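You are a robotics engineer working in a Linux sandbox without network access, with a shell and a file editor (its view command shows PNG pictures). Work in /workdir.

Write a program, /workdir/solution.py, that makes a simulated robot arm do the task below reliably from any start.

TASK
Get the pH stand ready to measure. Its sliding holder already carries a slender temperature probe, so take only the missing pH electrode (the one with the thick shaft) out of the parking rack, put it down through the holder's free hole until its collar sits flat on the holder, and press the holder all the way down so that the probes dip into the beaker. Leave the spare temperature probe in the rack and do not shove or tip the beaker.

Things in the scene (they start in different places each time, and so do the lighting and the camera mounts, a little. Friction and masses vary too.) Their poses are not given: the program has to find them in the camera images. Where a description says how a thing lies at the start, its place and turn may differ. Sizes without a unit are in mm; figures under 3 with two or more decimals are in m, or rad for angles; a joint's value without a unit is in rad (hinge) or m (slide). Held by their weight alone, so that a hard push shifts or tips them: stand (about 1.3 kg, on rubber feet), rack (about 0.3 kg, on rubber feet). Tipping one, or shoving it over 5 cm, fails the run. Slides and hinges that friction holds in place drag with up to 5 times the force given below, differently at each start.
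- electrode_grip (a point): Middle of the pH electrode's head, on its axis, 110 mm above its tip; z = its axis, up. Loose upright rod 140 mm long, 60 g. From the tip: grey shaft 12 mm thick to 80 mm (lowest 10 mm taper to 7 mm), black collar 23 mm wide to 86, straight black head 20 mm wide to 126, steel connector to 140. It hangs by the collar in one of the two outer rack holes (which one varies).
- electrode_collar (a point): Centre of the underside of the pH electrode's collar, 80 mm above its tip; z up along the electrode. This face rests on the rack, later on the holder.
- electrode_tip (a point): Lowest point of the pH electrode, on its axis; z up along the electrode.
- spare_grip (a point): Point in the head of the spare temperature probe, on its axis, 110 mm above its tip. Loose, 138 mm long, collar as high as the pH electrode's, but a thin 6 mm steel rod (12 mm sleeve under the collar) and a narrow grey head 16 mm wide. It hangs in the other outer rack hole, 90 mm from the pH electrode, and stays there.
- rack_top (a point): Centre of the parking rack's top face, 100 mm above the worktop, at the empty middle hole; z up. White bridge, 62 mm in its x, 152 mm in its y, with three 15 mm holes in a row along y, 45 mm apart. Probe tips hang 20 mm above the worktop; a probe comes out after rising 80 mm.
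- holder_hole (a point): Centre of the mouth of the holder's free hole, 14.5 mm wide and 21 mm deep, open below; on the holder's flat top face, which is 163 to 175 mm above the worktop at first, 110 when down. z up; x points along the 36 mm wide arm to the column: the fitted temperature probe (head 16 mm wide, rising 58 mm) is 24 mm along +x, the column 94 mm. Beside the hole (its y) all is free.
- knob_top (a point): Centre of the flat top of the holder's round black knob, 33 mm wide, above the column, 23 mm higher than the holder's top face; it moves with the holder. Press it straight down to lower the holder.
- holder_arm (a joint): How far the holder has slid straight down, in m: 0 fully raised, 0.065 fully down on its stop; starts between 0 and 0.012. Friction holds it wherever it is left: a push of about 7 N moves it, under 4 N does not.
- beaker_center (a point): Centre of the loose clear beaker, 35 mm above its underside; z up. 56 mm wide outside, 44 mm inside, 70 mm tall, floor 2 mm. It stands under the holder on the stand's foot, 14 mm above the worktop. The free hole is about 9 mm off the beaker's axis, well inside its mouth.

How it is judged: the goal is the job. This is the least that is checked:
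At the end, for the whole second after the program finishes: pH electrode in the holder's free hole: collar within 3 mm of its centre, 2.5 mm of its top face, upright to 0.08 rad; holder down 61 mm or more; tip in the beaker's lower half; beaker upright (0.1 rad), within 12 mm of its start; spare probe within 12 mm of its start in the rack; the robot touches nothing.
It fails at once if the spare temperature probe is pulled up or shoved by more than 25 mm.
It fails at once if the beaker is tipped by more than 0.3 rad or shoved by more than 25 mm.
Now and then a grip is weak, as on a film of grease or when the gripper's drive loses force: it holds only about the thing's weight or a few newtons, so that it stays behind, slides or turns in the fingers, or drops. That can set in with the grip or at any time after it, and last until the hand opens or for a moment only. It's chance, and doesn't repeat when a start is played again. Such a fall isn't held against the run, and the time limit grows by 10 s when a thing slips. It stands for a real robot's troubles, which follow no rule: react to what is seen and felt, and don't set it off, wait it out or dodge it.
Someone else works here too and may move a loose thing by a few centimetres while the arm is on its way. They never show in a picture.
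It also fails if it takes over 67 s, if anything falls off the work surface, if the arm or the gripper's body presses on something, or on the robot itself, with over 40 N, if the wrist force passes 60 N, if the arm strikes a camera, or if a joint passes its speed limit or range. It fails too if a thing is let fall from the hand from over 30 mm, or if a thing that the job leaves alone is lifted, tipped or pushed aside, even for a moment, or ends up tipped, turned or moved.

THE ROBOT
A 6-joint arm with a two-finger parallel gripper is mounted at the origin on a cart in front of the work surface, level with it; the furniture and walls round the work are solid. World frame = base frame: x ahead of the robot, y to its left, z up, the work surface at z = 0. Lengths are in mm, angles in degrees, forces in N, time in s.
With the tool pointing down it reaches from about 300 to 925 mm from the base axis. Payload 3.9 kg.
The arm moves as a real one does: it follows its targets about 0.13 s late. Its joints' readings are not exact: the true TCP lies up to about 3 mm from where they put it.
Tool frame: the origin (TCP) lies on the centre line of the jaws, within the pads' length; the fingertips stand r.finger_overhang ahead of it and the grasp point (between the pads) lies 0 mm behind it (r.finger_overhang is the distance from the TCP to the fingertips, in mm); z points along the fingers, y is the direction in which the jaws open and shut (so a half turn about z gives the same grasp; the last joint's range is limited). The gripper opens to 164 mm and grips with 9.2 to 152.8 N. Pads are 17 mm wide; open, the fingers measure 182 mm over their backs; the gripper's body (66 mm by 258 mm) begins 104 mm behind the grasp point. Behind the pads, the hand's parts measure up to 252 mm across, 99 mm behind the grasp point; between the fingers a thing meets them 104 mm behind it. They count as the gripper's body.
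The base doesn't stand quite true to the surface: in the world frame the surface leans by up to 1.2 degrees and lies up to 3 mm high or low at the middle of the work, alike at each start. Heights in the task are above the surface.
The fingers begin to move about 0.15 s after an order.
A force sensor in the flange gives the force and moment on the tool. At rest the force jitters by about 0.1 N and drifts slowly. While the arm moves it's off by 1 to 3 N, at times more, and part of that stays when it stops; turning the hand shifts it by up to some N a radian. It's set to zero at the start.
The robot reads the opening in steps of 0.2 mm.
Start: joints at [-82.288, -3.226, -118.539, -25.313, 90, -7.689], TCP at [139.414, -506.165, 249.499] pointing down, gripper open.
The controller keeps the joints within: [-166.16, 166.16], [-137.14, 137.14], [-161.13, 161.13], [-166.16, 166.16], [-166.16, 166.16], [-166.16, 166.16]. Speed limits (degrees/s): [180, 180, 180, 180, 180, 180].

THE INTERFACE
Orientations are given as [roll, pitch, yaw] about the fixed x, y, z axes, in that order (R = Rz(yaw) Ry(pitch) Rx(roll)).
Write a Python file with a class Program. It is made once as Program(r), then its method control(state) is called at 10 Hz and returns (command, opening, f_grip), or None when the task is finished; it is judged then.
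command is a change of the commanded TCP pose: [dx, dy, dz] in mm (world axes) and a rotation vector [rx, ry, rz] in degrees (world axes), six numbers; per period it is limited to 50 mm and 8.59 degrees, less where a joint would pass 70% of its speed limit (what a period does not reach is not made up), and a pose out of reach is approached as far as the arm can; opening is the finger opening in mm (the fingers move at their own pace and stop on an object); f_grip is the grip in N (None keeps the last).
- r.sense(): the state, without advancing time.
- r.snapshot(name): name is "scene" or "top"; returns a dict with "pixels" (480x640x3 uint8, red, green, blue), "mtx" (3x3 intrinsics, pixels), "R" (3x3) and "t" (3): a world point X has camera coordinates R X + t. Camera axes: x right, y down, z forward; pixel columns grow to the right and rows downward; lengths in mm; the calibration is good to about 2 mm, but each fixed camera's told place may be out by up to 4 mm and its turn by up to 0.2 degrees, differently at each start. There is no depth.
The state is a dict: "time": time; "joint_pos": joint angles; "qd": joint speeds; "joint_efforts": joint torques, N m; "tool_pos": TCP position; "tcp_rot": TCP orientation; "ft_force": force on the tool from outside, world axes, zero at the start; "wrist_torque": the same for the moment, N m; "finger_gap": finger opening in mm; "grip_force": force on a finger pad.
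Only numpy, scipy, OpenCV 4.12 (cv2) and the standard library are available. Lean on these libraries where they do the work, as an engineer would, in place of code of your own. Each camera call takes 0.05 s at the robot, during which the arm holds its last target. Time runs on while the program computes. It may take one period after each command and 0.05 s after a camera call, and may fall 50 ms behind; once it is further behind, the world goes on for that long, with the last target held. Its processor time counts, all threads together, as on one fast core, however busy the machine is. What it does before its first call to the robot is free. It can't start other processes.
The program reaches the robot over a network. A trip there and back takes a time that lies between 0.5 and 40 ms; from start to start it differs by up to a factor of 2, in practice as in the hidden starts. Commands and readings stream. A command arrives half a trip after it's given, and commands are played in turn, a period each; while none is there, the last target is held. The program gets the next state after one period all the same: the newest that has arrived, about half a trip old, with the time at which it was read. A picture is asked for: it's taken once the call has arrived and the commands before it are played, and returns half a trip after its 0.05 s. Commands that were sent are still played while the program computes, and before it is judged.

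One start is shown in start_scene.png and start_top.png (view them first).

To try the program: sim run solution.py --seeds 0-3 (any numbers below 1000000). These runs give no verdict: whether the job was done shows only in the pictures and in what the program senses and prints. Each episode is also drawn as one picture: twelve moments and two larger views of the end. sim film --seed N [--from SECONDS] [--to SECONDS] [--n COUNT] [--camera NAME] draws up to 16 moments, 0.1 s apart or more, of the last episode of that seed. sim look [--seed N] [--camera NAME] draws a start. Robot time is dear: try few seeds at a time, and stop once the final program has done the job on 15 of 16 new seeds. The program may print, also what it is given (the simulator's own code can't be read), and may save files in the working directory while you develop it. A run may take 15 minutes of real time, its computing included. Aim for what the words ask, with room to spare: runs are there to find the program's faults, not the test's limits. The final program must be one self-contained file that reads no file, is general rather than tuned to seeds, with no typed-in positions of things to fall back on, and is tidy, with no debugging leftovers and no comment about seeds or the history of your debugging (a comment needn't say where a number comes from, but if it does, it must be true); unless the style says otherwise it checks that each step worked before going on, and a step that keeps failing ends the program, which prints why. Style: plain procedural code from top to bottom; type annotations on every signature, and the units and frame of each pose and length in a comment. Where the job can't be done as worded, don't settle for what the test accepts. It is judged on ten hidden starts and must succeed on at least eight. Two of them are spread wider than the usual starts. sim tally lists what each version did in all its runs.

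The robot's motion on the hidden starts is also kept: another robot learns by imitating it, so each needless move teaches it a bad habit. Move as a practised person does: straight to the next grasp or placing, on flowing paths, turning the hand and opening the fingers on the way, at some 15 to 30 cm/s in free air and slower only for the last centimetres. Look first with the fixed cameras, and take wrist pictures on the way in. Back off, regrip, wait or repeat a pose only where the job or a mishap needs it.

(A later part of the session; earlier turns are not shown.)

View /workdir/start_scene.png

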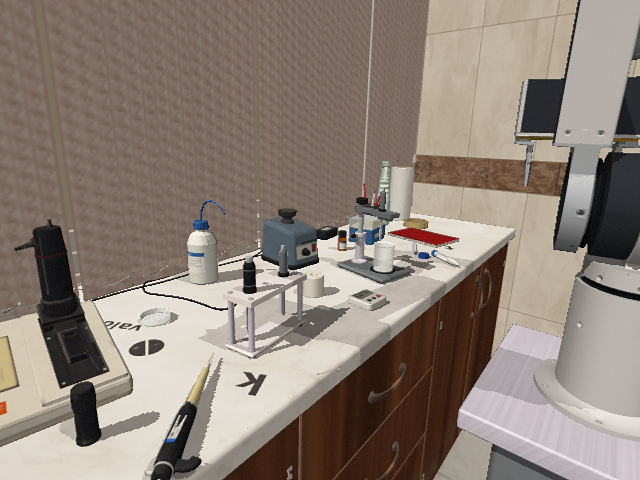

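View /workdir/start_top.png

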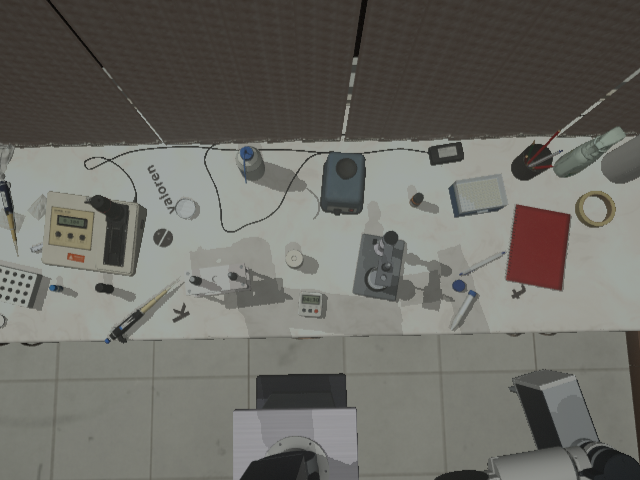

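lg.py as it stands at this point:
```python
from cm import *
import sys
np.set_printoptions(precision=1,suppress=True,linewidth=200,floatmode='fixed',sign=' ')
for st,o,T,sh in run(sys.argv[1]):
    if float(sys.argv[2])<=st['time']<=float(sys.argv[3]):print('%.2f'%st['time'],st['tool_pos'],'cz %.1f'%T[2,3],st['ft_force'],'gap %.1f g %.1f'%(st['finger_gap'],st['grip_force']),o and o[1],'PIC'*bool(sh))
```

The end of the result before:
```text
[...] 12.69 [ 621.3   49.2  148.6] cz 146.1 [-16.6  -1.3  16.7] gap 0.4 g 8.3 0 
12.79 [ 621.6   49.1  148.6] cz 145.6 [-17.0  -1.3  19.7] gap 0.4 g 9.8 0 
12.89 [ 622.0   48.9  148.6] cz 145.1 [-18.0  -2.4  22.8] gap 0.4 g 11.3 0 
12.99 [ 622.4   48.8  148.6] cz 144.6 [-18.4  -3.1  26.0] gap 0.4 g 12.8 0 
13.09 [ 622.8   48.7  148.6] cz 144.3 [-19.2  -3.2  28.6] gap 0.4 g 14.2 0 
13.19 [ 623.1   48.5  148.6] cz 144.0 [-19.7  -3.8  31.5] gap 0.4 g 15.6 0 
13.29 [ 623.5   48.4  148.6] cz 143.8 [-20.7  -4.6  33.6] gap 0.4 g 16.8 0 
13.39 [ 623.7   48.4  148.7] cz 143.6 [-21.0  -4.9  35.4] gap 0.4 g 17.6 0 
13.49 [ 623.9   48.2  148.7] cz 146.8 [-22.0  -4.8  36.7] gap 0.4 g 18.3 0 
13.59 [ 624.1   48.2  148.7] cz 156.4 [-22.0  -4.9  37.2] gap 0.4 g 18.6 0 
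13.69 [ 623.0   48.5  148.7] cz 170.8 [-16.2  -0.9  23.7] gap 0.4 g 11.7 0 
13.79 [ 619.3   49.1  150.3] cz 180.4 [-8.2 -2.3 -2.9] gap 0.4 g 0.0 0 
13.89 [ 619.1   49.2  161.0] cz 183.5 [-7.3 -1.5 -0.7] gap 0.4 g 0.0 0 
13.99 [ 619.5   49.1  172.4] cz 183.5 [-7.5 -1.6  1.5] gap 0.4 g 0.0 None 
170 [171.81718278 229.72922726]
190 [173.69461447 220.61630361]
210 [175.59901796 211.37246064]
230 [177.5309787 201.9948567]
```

View /workdir/pics/film_29_0.png

```bash
cd /workdir; python3 lg.py 1 4.8 6.2; echo; python3 lg.py 1 8.5 15.5; echo; python3 lg.py 2 3.7 4.6;echo; python3 lg.py 2 7.5 14
```

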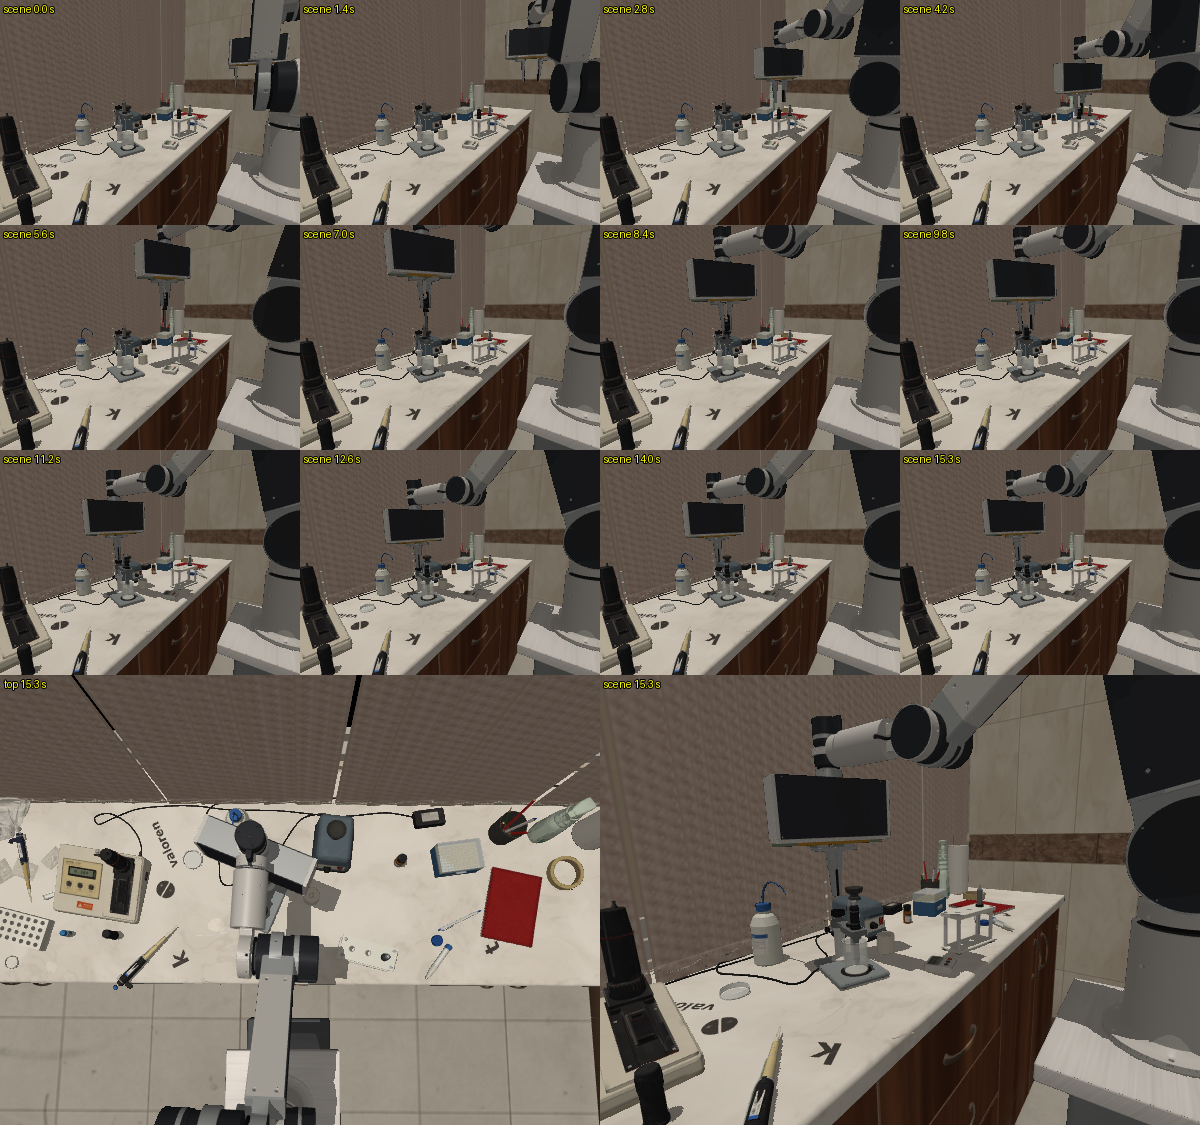

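```text
4.82 [ 559.0   95.7  157.0] cz 133.7 [ 1.1  8.4 -0.5] gap 46.0 g 0.0 46.0 
4.92 [ 558.9   95.7  143.1] cz 133.7 [ 0.8  8.4 -1.7] gap 46.0 g 0.0 0 
5.02 [ 558.9   95.9  135.5] cz 133.7 [ 1.0  8.2 -0.3] gap 46.0 g 0.0 0 
5.12 [ 559.2   95.9  133.2] cz 133.7 [ 1.0  8.6  0.5] gap 45.8 g 0.0 0 
5.22 [ 559.5   95.8  132.9] cz 133.7 [ 0.9  8.7  0.9] gap 35.6 g 0.0 0 
5.32 [ 559.6   95.7  132.9] cz 133.7 [ 0.9  8.7  1.2] gap 21.3 g 0.0 0 
5.42 [ 559.7   95.6  132.9] cz 137.0 [ 1.0  8.8  1.5] gap 19.5 g 20.0 0 
5.52 [ 559.7   95.5  132.9] cz 146.7 [ 0.8  8.5  1.9] gap 19.5 g 20.0 0 
5.62 [ 558.6   95.4  133.1] cz 163.0 [ 0.2  8.6 -1.8] gap 19.7 g 7.3 0 
5.72 [ 558.1   95.3  138.8] cz 185.8 [ 0.4  8.3 -3.2] gap 19.7 g 7.1 0 
5.82 [ 558.4   95.2  151.4] cz 212.7 [ 0.6  8.5 -3.0] gap 19.7 g 7.1 0 
5.92 [ 558.3   95.0  169.8] cz 239.7 [ 0.1  8.6 -2.5] gap 19.7 g 7.1 0 
6.02 [ 558.4   94.7  193.7] cz 266.5 [ 1.0  9.1 -1.9] gap 19.7 g 7.1 0 
6.12 [ 558.4   94.4  220.1] cz 291.2 [ 1.1  9.0 -0.9] gap 19.7 g 7.1 0 

8.56 [ 405.8 -210.7  305.9] cz 284.5 [ 0.6  8.2  0.5] gap 19.7 g 7.1 0 
8.66 [ 405.6 -210.9  295.6] cz 282.0 [ 0.6  8.2 -1.4] gap 19.7 g 7.1 0 
8.76 [ 405.3 -210.8  288.0] cz 279.5 [ 1.1  8.5 -1.2] gap 19.7 g 7.1 0 
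8.86 [ 405.3 -211.1  284.2] cz 277.0 [ 0.6  8.0  0.0] gap 19.7 g 7.1 0 
8.96 [ 405.3 -211.3  281.5] cz 274.5 [ 0.3  8.6 -0.5] gap 19.7 g 7.1 0 
9.06 [ 405.2 -211.4  278.9] cz 272.0 [ 1.2  8.1 -0.3] gap 19.7 g 7.1 0 
9.16 [ 405.3 -211.3  276.5] cz 267.0 [ 1.0  7.9  0.4] gap 19.7 g 7.1 0 
9.26 [ 405.4 -211.2  273.9] cz 255.1 [ 0.8  8.7  0.4] gap 19.7 g 7.1 0 
9.36 [ 405.6 -211.1  270.1] cz 240.1 [ 0.6  7.9  1.1] gap 19.7 g 7.1 0 
9.46 [ 405.9 -211.0  261.9] cz 225.2 [ 0.9  8.6  0.3] gap 19.7 g 7.1 0 
9.56 [ 406.0 -210.8  249.2] cz 211.9 [ 1.3  8.6  0.6] gap 19.7 g 7.1 0 
9.66 [ 406.1 -210.6  234.7] cz 205.2 [ 0.9  7.8 -0.2] gap 19.7 g 7.1 0 
9.76 [ 406.2 -210.3  220.7] cz 204.0 [ 1.0  8.1 -1.0] gap 19.7 g 7.1 0 
9.86 [ 406.1 -210.0  210.4] cz 203.2 [ 1.0  8.1 -1.9] gap 19.7 g 7.1 0 
9.96 [ 406.1 -209.9  205.7] cz 202.4 [ 0.7  8.0 -1.1] gap 19.7 g 7.1 0 
10.06 [ 406.4 -210.1  204.2] cz 201.6 [ 1.1  8.4 -0.3] gap 19.7 g 7.1 0 
10.16 [ 406.5 -210.1  203.4] cz 200.8 [ 1.1  7.9  0.0] gap 19.7 g 7.1 0 
10.26 [ 406.5 -210.1  202.5] cz 200.0 [ 1.2  8.4 -0.2] gap 19.7 g 7.1 0 
10.36 [ 406.6 -210.1  201.8] cz 199.6 [ 0.9  8.6  1.2] gap 19.7 g 7.1 0 
10.46 [ 406.6 -210.1  201.0] cz 199.6 [ 1.1  8.6  1.2] gap 19.7 g 7.1 40 
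10.56 [ 406.5 -210.0  200.3] cz 199.6 [ 0.8  8.7  2.3] gap 19.5 g 20.1 40 
10.66 [ 406.7 -210.2  200.3] cz 199.6 [-0.1  9.4  5.0] gap 19.7 g 6.5 40 
10.76 [ 406.4 -210.0  199.8] cz 203.1 [ 0.9  8.3  0.1] gap 29.7 g 0.0 40 
10.86 [ 406.4 -210.0  199.7] cz 213.4 [ 1.5  8.4  0.6] gap 38.6 g 0.0 40 
10.96 [ 405.6 -209.4  200.1] cz 230.7 [ 1.0  8.7 -1.4] gap 39.9 g 0.0 40 
11.06 [ 405.6 -209.4  206.8] cz 254.6 [ 0.4  8.5 -1.5] gap 39.9 g 0.0 40 
11.16 [ 405.9 -209.6  219.9] cz 267.2 [ 0.8  8.4 -2.1] gap 39.9 g 0.0 40 
11.26 [ 407.3 -209.8  239.1] cz 267.8 [-1.7  7.5  0.7] gap 39.9 g 0.0 0 
11.36 [ 418.8 -206.4  257.4] cz 266.5 [-1.1  7.7  2.3] gap 39.9 g 0.0 0 
11.46 [ 439.8 -199.1  266.2] cz 246.4 [-0.0  7.8  1.8] gap 39.7 g 0.0 0 
11.56 [ 463.8 -189.6  266.9] cz 227.4 [ 1.7  8.7  2.8] gap 29.7 g 0.0 0 
11.66 [ 483.3 -182.4  257.4] cz 215.3 [ 3.4  8.5  1.5] gap 15.4 g 0.0 0 
11.76 [ 491.9 -179.1  240.7] cz 209.7 [ 2.8  8.5 -0.0] gap 2.8 g 0.0 0 
11.86 [ 493.6 -177.9  225.0] cz 205.8 [ 1.0  8.5 -0.8] gap 0.4 g 0.0 0 
11.96 [ 494.0 -177.6  215.3] cz 201.8 [ 1.3  8.2  0.1] gap 0.4 g 0.0 0 
12.06 [ 494.4 -177.5  209.7] cz 197.8 [ 1.0  8.4  0.7] gap 0.4 g 0.0 0 
12.16 [ 494.9 -177.7  206.0] cz 193.9 [-4.7 10.5 10.0] gap 0.4 g 4.8 0 
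12.26 [ 494.9 -177.6  202.0] cz 189.9 [-5.1 10.8 10.2] gap 0.4 g 4.8 0 
12.36 [ 495.0 -177.6  198.1] cz 185.9 [-4.9 10.6  9.9] gap 0.4 g 4.8 0 
12.46 [ 495.0 -177.5  194.0] cz 181.9 [-5.4 10.7 10.6] gap 0.4 g 4.8 0 
12.56 [ 495.0 -177.5  190.0] cz 178.0 [-4.9 10.6 10.2] gap 0.4 g 4.8 0 
12.66 [ 495.1 -177.4  186.0] cz 174.0 [-5.7 10.8 10.5] gap 0.4 g 4.8 0 
12.76 [ 495.1 -177.4  182.0] cz 170.0 [-6.1 10.8 10.5] gap 0.4 g 4.8 0 
12.86 [ 495.1 -177.3  178.0] cz 166.1 [-5.6 10.9 10.0] gap 0.4 g 4.8 0 
12.96 [ 495.1 -177.2  174.0] cz 162.1 [-5.2 10.9 10.3] gap 0.4 g 4.8 0 
13.06 [ 495.2 -177.2  170.0] cz 158.1 [-5.9 10.8 10.0] gap 0.4 g 4.8 0 
13.16 [ 495.3 -177.2  166.0] cz 154.1 [-6.3 10.5 10.1] gap 0.4 g 4.8 0 
13.26 [ 495.3 -177.1  162.0] cz 150.2 [-5.5 11.4  9.9] gap 0.4 g 4.8 0 
13.36 [ 495.3 -177.1  158.0] cz 146.4 [-5.6 10.6 10.2] gap 0.4 g 4.8 0 
13.46 [ 495.4 -177.0  154.0] cz 145.3 [-5.6 11.0 10.3] gap 0.4 g 4.8 0 
13.56 [ 495.3 -177.0  150.1] cz 144.8 [-5.5 10.6  9.6] gap 0.4 g 4.7 0 
13.66 [ 495.4 -176.9  147.6] cz 144.3 [-5.2 10.6  9.3] gap 0.4 g 4.6 0 
13.76 [ 495.4 -176.9  146.5] cz 143.8 [-5.5 10.9  9.3] gap 0.4 g 4.5 0 
13.86 [ 495.4 -176.9  145.9] cz 143.3 [-5.5 11.2  8.8] gap 0.4 g 4.5 0 
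13.96 [ 495.4 -176.9  145.3] cz 142.8 [-5.9 11.0  9.1] gap 0.4 g 4.5 0 
14.06 [ 495.4 -176.9  144.8] cz 142.3 [-5.5 11.0  9.0] gap 0.4 g 4.5 0 
14.16 [ 495.5 -176.9  144.4] cz 141.9 [-7.3 11.7 13.2] gap 0.4 g 6.2 0 
14.26 [ 495.8 -177.0  144.3] cz 141.4 [-9.9 13.1 18.7] gap 0.4 g 9.1 0 
14.36 [ 496.2 -176.9  144.4] cz 140.9 [-11.6  14.7  23.1] gap 0.4 g 11.3 0 
14.46 [ 496.7 -176.9  144.3] cz 140.4 [-13.0  16.4  27.0] gap 0.4 g 13.6 0 
14.56 [ 497.1 -176.9  144.3] cz 140.0 [-14.4  18.3  32.4] gap 0.4 g 16.0 0 
14.66 [ 497.6 -176.8  144.4] cz 139.8 [-15.8  19.7  37.0] gap 0.4 g 18.4 0 
14.76 [ 498.0 -176.7  144.3] cz 143.0 [-16.7  21.2  40.7] gap 0.4 g 20.1 0 
14.86 [ 498.3 -176.7  144.4] cz 152.6 [-16.8  21.3  41.9] gap 0.4 g 20.5 0 
14.96 [ 497.3 -176.5  144.4] cz 167.0 [-9.5 11.5 21.8] gap 0.4 g 10.8 0 
15.06 [ 494.5 -175.6  146.8] cz 176.6 [ 0.7  8.7 -2.7] gap 0.4 g 0.0 0 
15.16 [ 494.4 -175.6  157.4] cz 179.8 [ 0.7  8.5 -0.6] gap 0.4 g 0.0 0 
15.26 [ 494.7 -175.9  169.0] cz 179.8 [ 1.0  8.7  0.3] gap 0.4 g 0.0 None 

3.76 [ 453.8 -314.5  126.3] cz 127.2 [-0.5  1.7  0.2] gap 44.9 g 0.0 0 
3.86 [ 454.0 -314.7  126.1] cz 127.2 [-0.2  1.5  0.8] gap 33.4 g 0.0 0 
3.96 [ 454.0 -314.6  126.1] cz 130.6 [-0.4  1.6  1.1] gap 19.5 g 20.8 0 
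4.06 [ 454.1 -314.6  126.1] cz 140.4 [-0.3  1.2  1.3] gap 19.5 g 20.0 0 
4.16 [ 453.1 -313.7  126.8] cz 156.9 [-1.1  1.8 -2.1] gap 19.5 g 20.0 0 
4.26 [ 453.1 -313.7  134.1] cz 180.0 [ 0.9  1.3 -2.5] gap 19.5 g 20.0 0 
4.36 [ 453.3 -313.9  147.7] cz 207.2 [-0.5  1.4 -2.7] gap 19.5 g 20.0 0 
4.46 [ 453.5 -314.1  167.4] cz 234.3 [-0.4  2.2 -2.0] gap 19.5 g 20.0 0 
4.56 [ 453.5 -314.5  192.1] cz 261.1 [ 0.7  2.1 -1.7] gap 19.5 g 20.0 0 

7.56 [ 448.0  154.4  292.6] cz 280.7 [ 0.0  1.6 -0.8] gap 19.5 g 20.0 0 
7.66 [ 447.7  154.6  285.3] cz 278.3 [ 0.5  1.5 -1.5] gap 19.5 g 20.0 0 
7.76 [ 447.8  154.7  281.5] cz 275.9 [-0.4  1.5 -0.7] gap 19.5 g 20.0 0 
7.86 [ 447.9  154.7  279.0] cz 273.5 [-0.5  1.4 -0.1] gap 19.5 g 20.0 0 
7.96 [ 447.9  154.8  276.5] cz 271.2 [-0.2  1.4  0.2] gap 19.5 g 20.0 0 
8.06 [ 447.9  154.8  274.1] cz 268.2 [ 0.0  1.9  0.3] gap 19.5 g 20.0 0 
8.16 [ 447.9  154.8  271.6] cz 259.9 [-0.1  1.7 -0.0] gap 19.5 g 20.0 0 
8.26 [ 448.0  154.9  268.6] cz 246.2 [-0.2  1.8  0.3] gap 19.5 g 20.0 0 
8.36 [ 448.3  155.0  262.4] cz 231.8 [-0.6  1.7  1.0] gap 19.5 g 20.0 0 
8.46 [ 448.5  155.1  251.3] cz 217.5 [ 1.1  1.3  0.0] gap 19.5 g 20.0 0 
8.56 [ 448.6  155.3  237.6] cz 206.8 [-0.0  1.6 -0.7] gap 19.5 g 20.0 0 
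8.66 [ 448.7  155.4  223.6] cz 202.7 [ 0.4  2.0 -1.3] gap 19.5 g 20.0 0 
8.76 [ 448.6  155.5  211.6] cz 201.9 [ 0.2  1.6 -2.2] gap 19.5 g 20.0 0 
8.86 [ 448.5  155.6  204.5] cz 201.1 [-0.1  1.7 -1.2] gap 19.5 g 20.0 0 
8.96 [ 448.8  155.7  202.0] cz 200.3 [-0.0  1.9 -0.9] gap 19.5 g 20.0 0 
9.06 [ 449.0  155.7  201.1] cz 199.6 [-0.0  1.7 -0.1] gap 19.5 g 20.0 0 
9.16 [ 449.0  155.8  200.2] cz 198.8 [ 0.2  1.2 -0.6] gap 19.5 g 20.0 0 
9.26 [ 449.0  155.7  199.4] cz 198.0 [ 0.1  1.7 -0.6] gap 19.5 g 20.0 0 
9.36 [ 449.3  155.8  198.9] cz 198.0 [-0.8  1.2  4.7] gap 19.5 g 20.0 40 
9.46 [ 449.8  155.9  198.8] cz 198.0 [-2.4  1.3  9.9] gap 19.5 g 20.0 40 
9.56 [ 449.8  155.9  198.6] cz 198.0 [ 0.3  0.9  1.3] gap 20.6 g 0.0 40 
9.66 [ 449.1  155.8  197.5] cz 201.5 [ 0.2  1.6  0.7] gap 32.1 g 0.0 40 
9.76 [ 448.9  155.7  197.3] cz 211.8 [ 0.2  1.7  1.3] gap 39.1 g 0.0 40 
9.86 [ 447.7  155.5  198.1] cz 228.9 [ 0.2  1.6 -2.2] gap 39.9 g 0.0 40 
9.96 [ 447.9  155.5  205.9] cz 252.6 [ 0.1  0.9 -1.9] gap 39.9 g 0.0 40 
10.06 [ 448.0  155.6  220.0] cz 265.1 [-0.3  1.4 -1.3] gap 39.9 g 0.0 40 
10.16 [ 450.5  154.9  239.7] cz 265.6 [-3.5  3.3  1.0] gap 39.9 g 0.0 0 
10.26 [ 464.4  150.4  256.8] cz 264.4 [-2.5  1.8  2.9] gap 39.9 g 0.0 0 
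10.36 [ 486.7  142.9  263.8] cz 244.6 [-0.7  1.0  1.6] gap 38.8 g 0.0 0 
10.46 [ 510.9  134.5  263.4] cz 225.4 [ 1.1  1.1  3.4] gap 27.3 g 0.0 0 
10.56 [ 529.0  128.5  251.8] cz 213.1 [ 1.7  0.7 -0.7] gap 12.8 g 0.0 0 
10.66 [ 536.4  126.3  234.8] cz 207.3 [ 1.9  1.9 -0.9] gap 2.0 g 0.0 0 
10.76 [ 537.7  126.0  219.8] cz 203.4 [ 0.3  1.8 -1.6] gap 0.4 g 0.0 0 
10.86 [ 538.1  126.0  210.9] cz 199.4 [-0.4  1.8 -0.0] gap 0.4 g 0.0 0 
10.96 [ 538.5  126.1  205.6] cz 195.4 [-0.8  0.7  7.2] gap 0.4 g 5.0 0 
11.06 [ 539.0  126.1  202.1] cz 191.5 [-6.0  1.1  9.9] gap 0.4 g 4.8 0 
11.16 [ 539.1  126.2  198.1] cz 187.5 [-6.0  1.6 10.0] gap 0.4 g 4.8 0 
11.26 [ 539.1  126.2  194.1] cz 183.6 [-6.0  1.5 10.0] gap 0.4 g 4.8 0 
11.36 [ 539.2  126.3  190.1] cz 179.6 [-6.7  1.1  9.6] gap 0.4 g 4.8 0 
11.46 [ 539.2  126.3  186.1] cz 175.6 [-6.7  1.7 10.0] gap 0.4 g 4.8 0 
11.56 [ 539.3  126.3  182.1] cz 171.7 [-6.6  1.8  9.7] gap 0.4 g 4.8 0 
11.66 [ 539.3  126.4  178.2] cz 167.7 [-6.6  1.8 10.0] gap 0.4 g 4.8 0 
11.76 [ 539.3  126.4  174.2] cz 163.8 [-6.1  2.3 10.3] gap 0.4 g 4.8 0 
11.86 [ 539.4  126.5  170.2] cz 159.8 [-6.8  2.1  9.9] gap 0.4 g 4.8 0 
11.96 [ 539.5  126.5  166.2] cz 155.8 [-6.8  2.3 10.3] gap 0.4 g 4.8 0 
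12.06 [ 539.5  126.5  162.2] cz 151.9 [-7.1  2.1  9.4] gap 0.4 g 4.8 0 
12.16 [ 539.5  126.6  158.2] cz 149.9 [-7.4  2.9  9.6] gap 0.4 g 4.8 0 
12.26 [ 539.5  126.6  154.3] cz 149.4 [-7.2  2.3  9.3] gap 0.4 g 4.7 0 
12.36 [ 539.4  126.7  151.4] cz 148.9 [-7.1  3.3  9.3] gap 0.4 g 4.6 0 
12.46 [ 539.4  126.7  150.1] cz 148.4 [-6.9  2.7  9.3] gap 0.4 g 4.5 0 
12.56 [ 539.5  126.7  149.4] cz 147.9 [-7.5  2.8  9.4] gap 0.4 g 4.5 0 
12.66 [ 539.5  126.7  148.9] cz 147.4 [-7.6  2.6  9.5] gap 0.4 g 4.5 0 
12.76 [ 539.8  126.7  148.7] cz 146.9 [-8.9  0.9 13.7] gap 0.4 g 6.5 0 
12.86 [ 540.1  126.7  148.7] cz 146.4 [-10.2  -0.2  17.5] gap 0.4 g 8.6 0 
12.96 [ 540.6  126.6  148.7] cz 145.9 [-10.5  -0.8  21.0] gap 0.4 g 10.3 0 
13.06 [ 541.0  126.4  148.7] cz 145.4 [-11.5  -1.5  24.2] gap 0.4 g 12.1 0 
13.16 [ 541.5  126.4  148.7] cz 144.9 [-12.9  -2.3  27.8] gap 0.4 g 13.8 0 
13.26 [ 541.9  126.2  148.7] cz 144.6 [-13.7  -2.8  31.7] gap 0.4 g 15.6 0 
13.36 [ 542.3  126.1  148.7] cz 144.3 [-14.4  -3.9  35.0] gap 0.4 g 17.2 0 
13.46 [ 542.7  126.0  148.7] cz 144.1 [-15.2  -4.8  37.4] gap 0.4 g 18.5 0 
13.56 [ 543.0  125.9  148.7] cz 143.8 [-15.7  -5.1  39.3] gap 0.4 g 19.4 0 
13.66 [ 543.2  125.9  148.7] cz 147.0 [-15.7  -5.1  41.0] gap 0.4 g 20.3 0 
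13.76 [ 543.3  125.8  148.8] cz 156.6 [-15.8  -5.5  41.3] gap 0.4 g 20.6 0 
13.86 [ 541.7  126.1  148.8] cz 171.0 [-8.8  0.2 20.0] gap 0.4 g 10.0 0 
13.96 [ 538.1  126.3  151.4] cz 180.6 [-0.5  2.4 -2.8] gap 0.4 g 0.0 0
```

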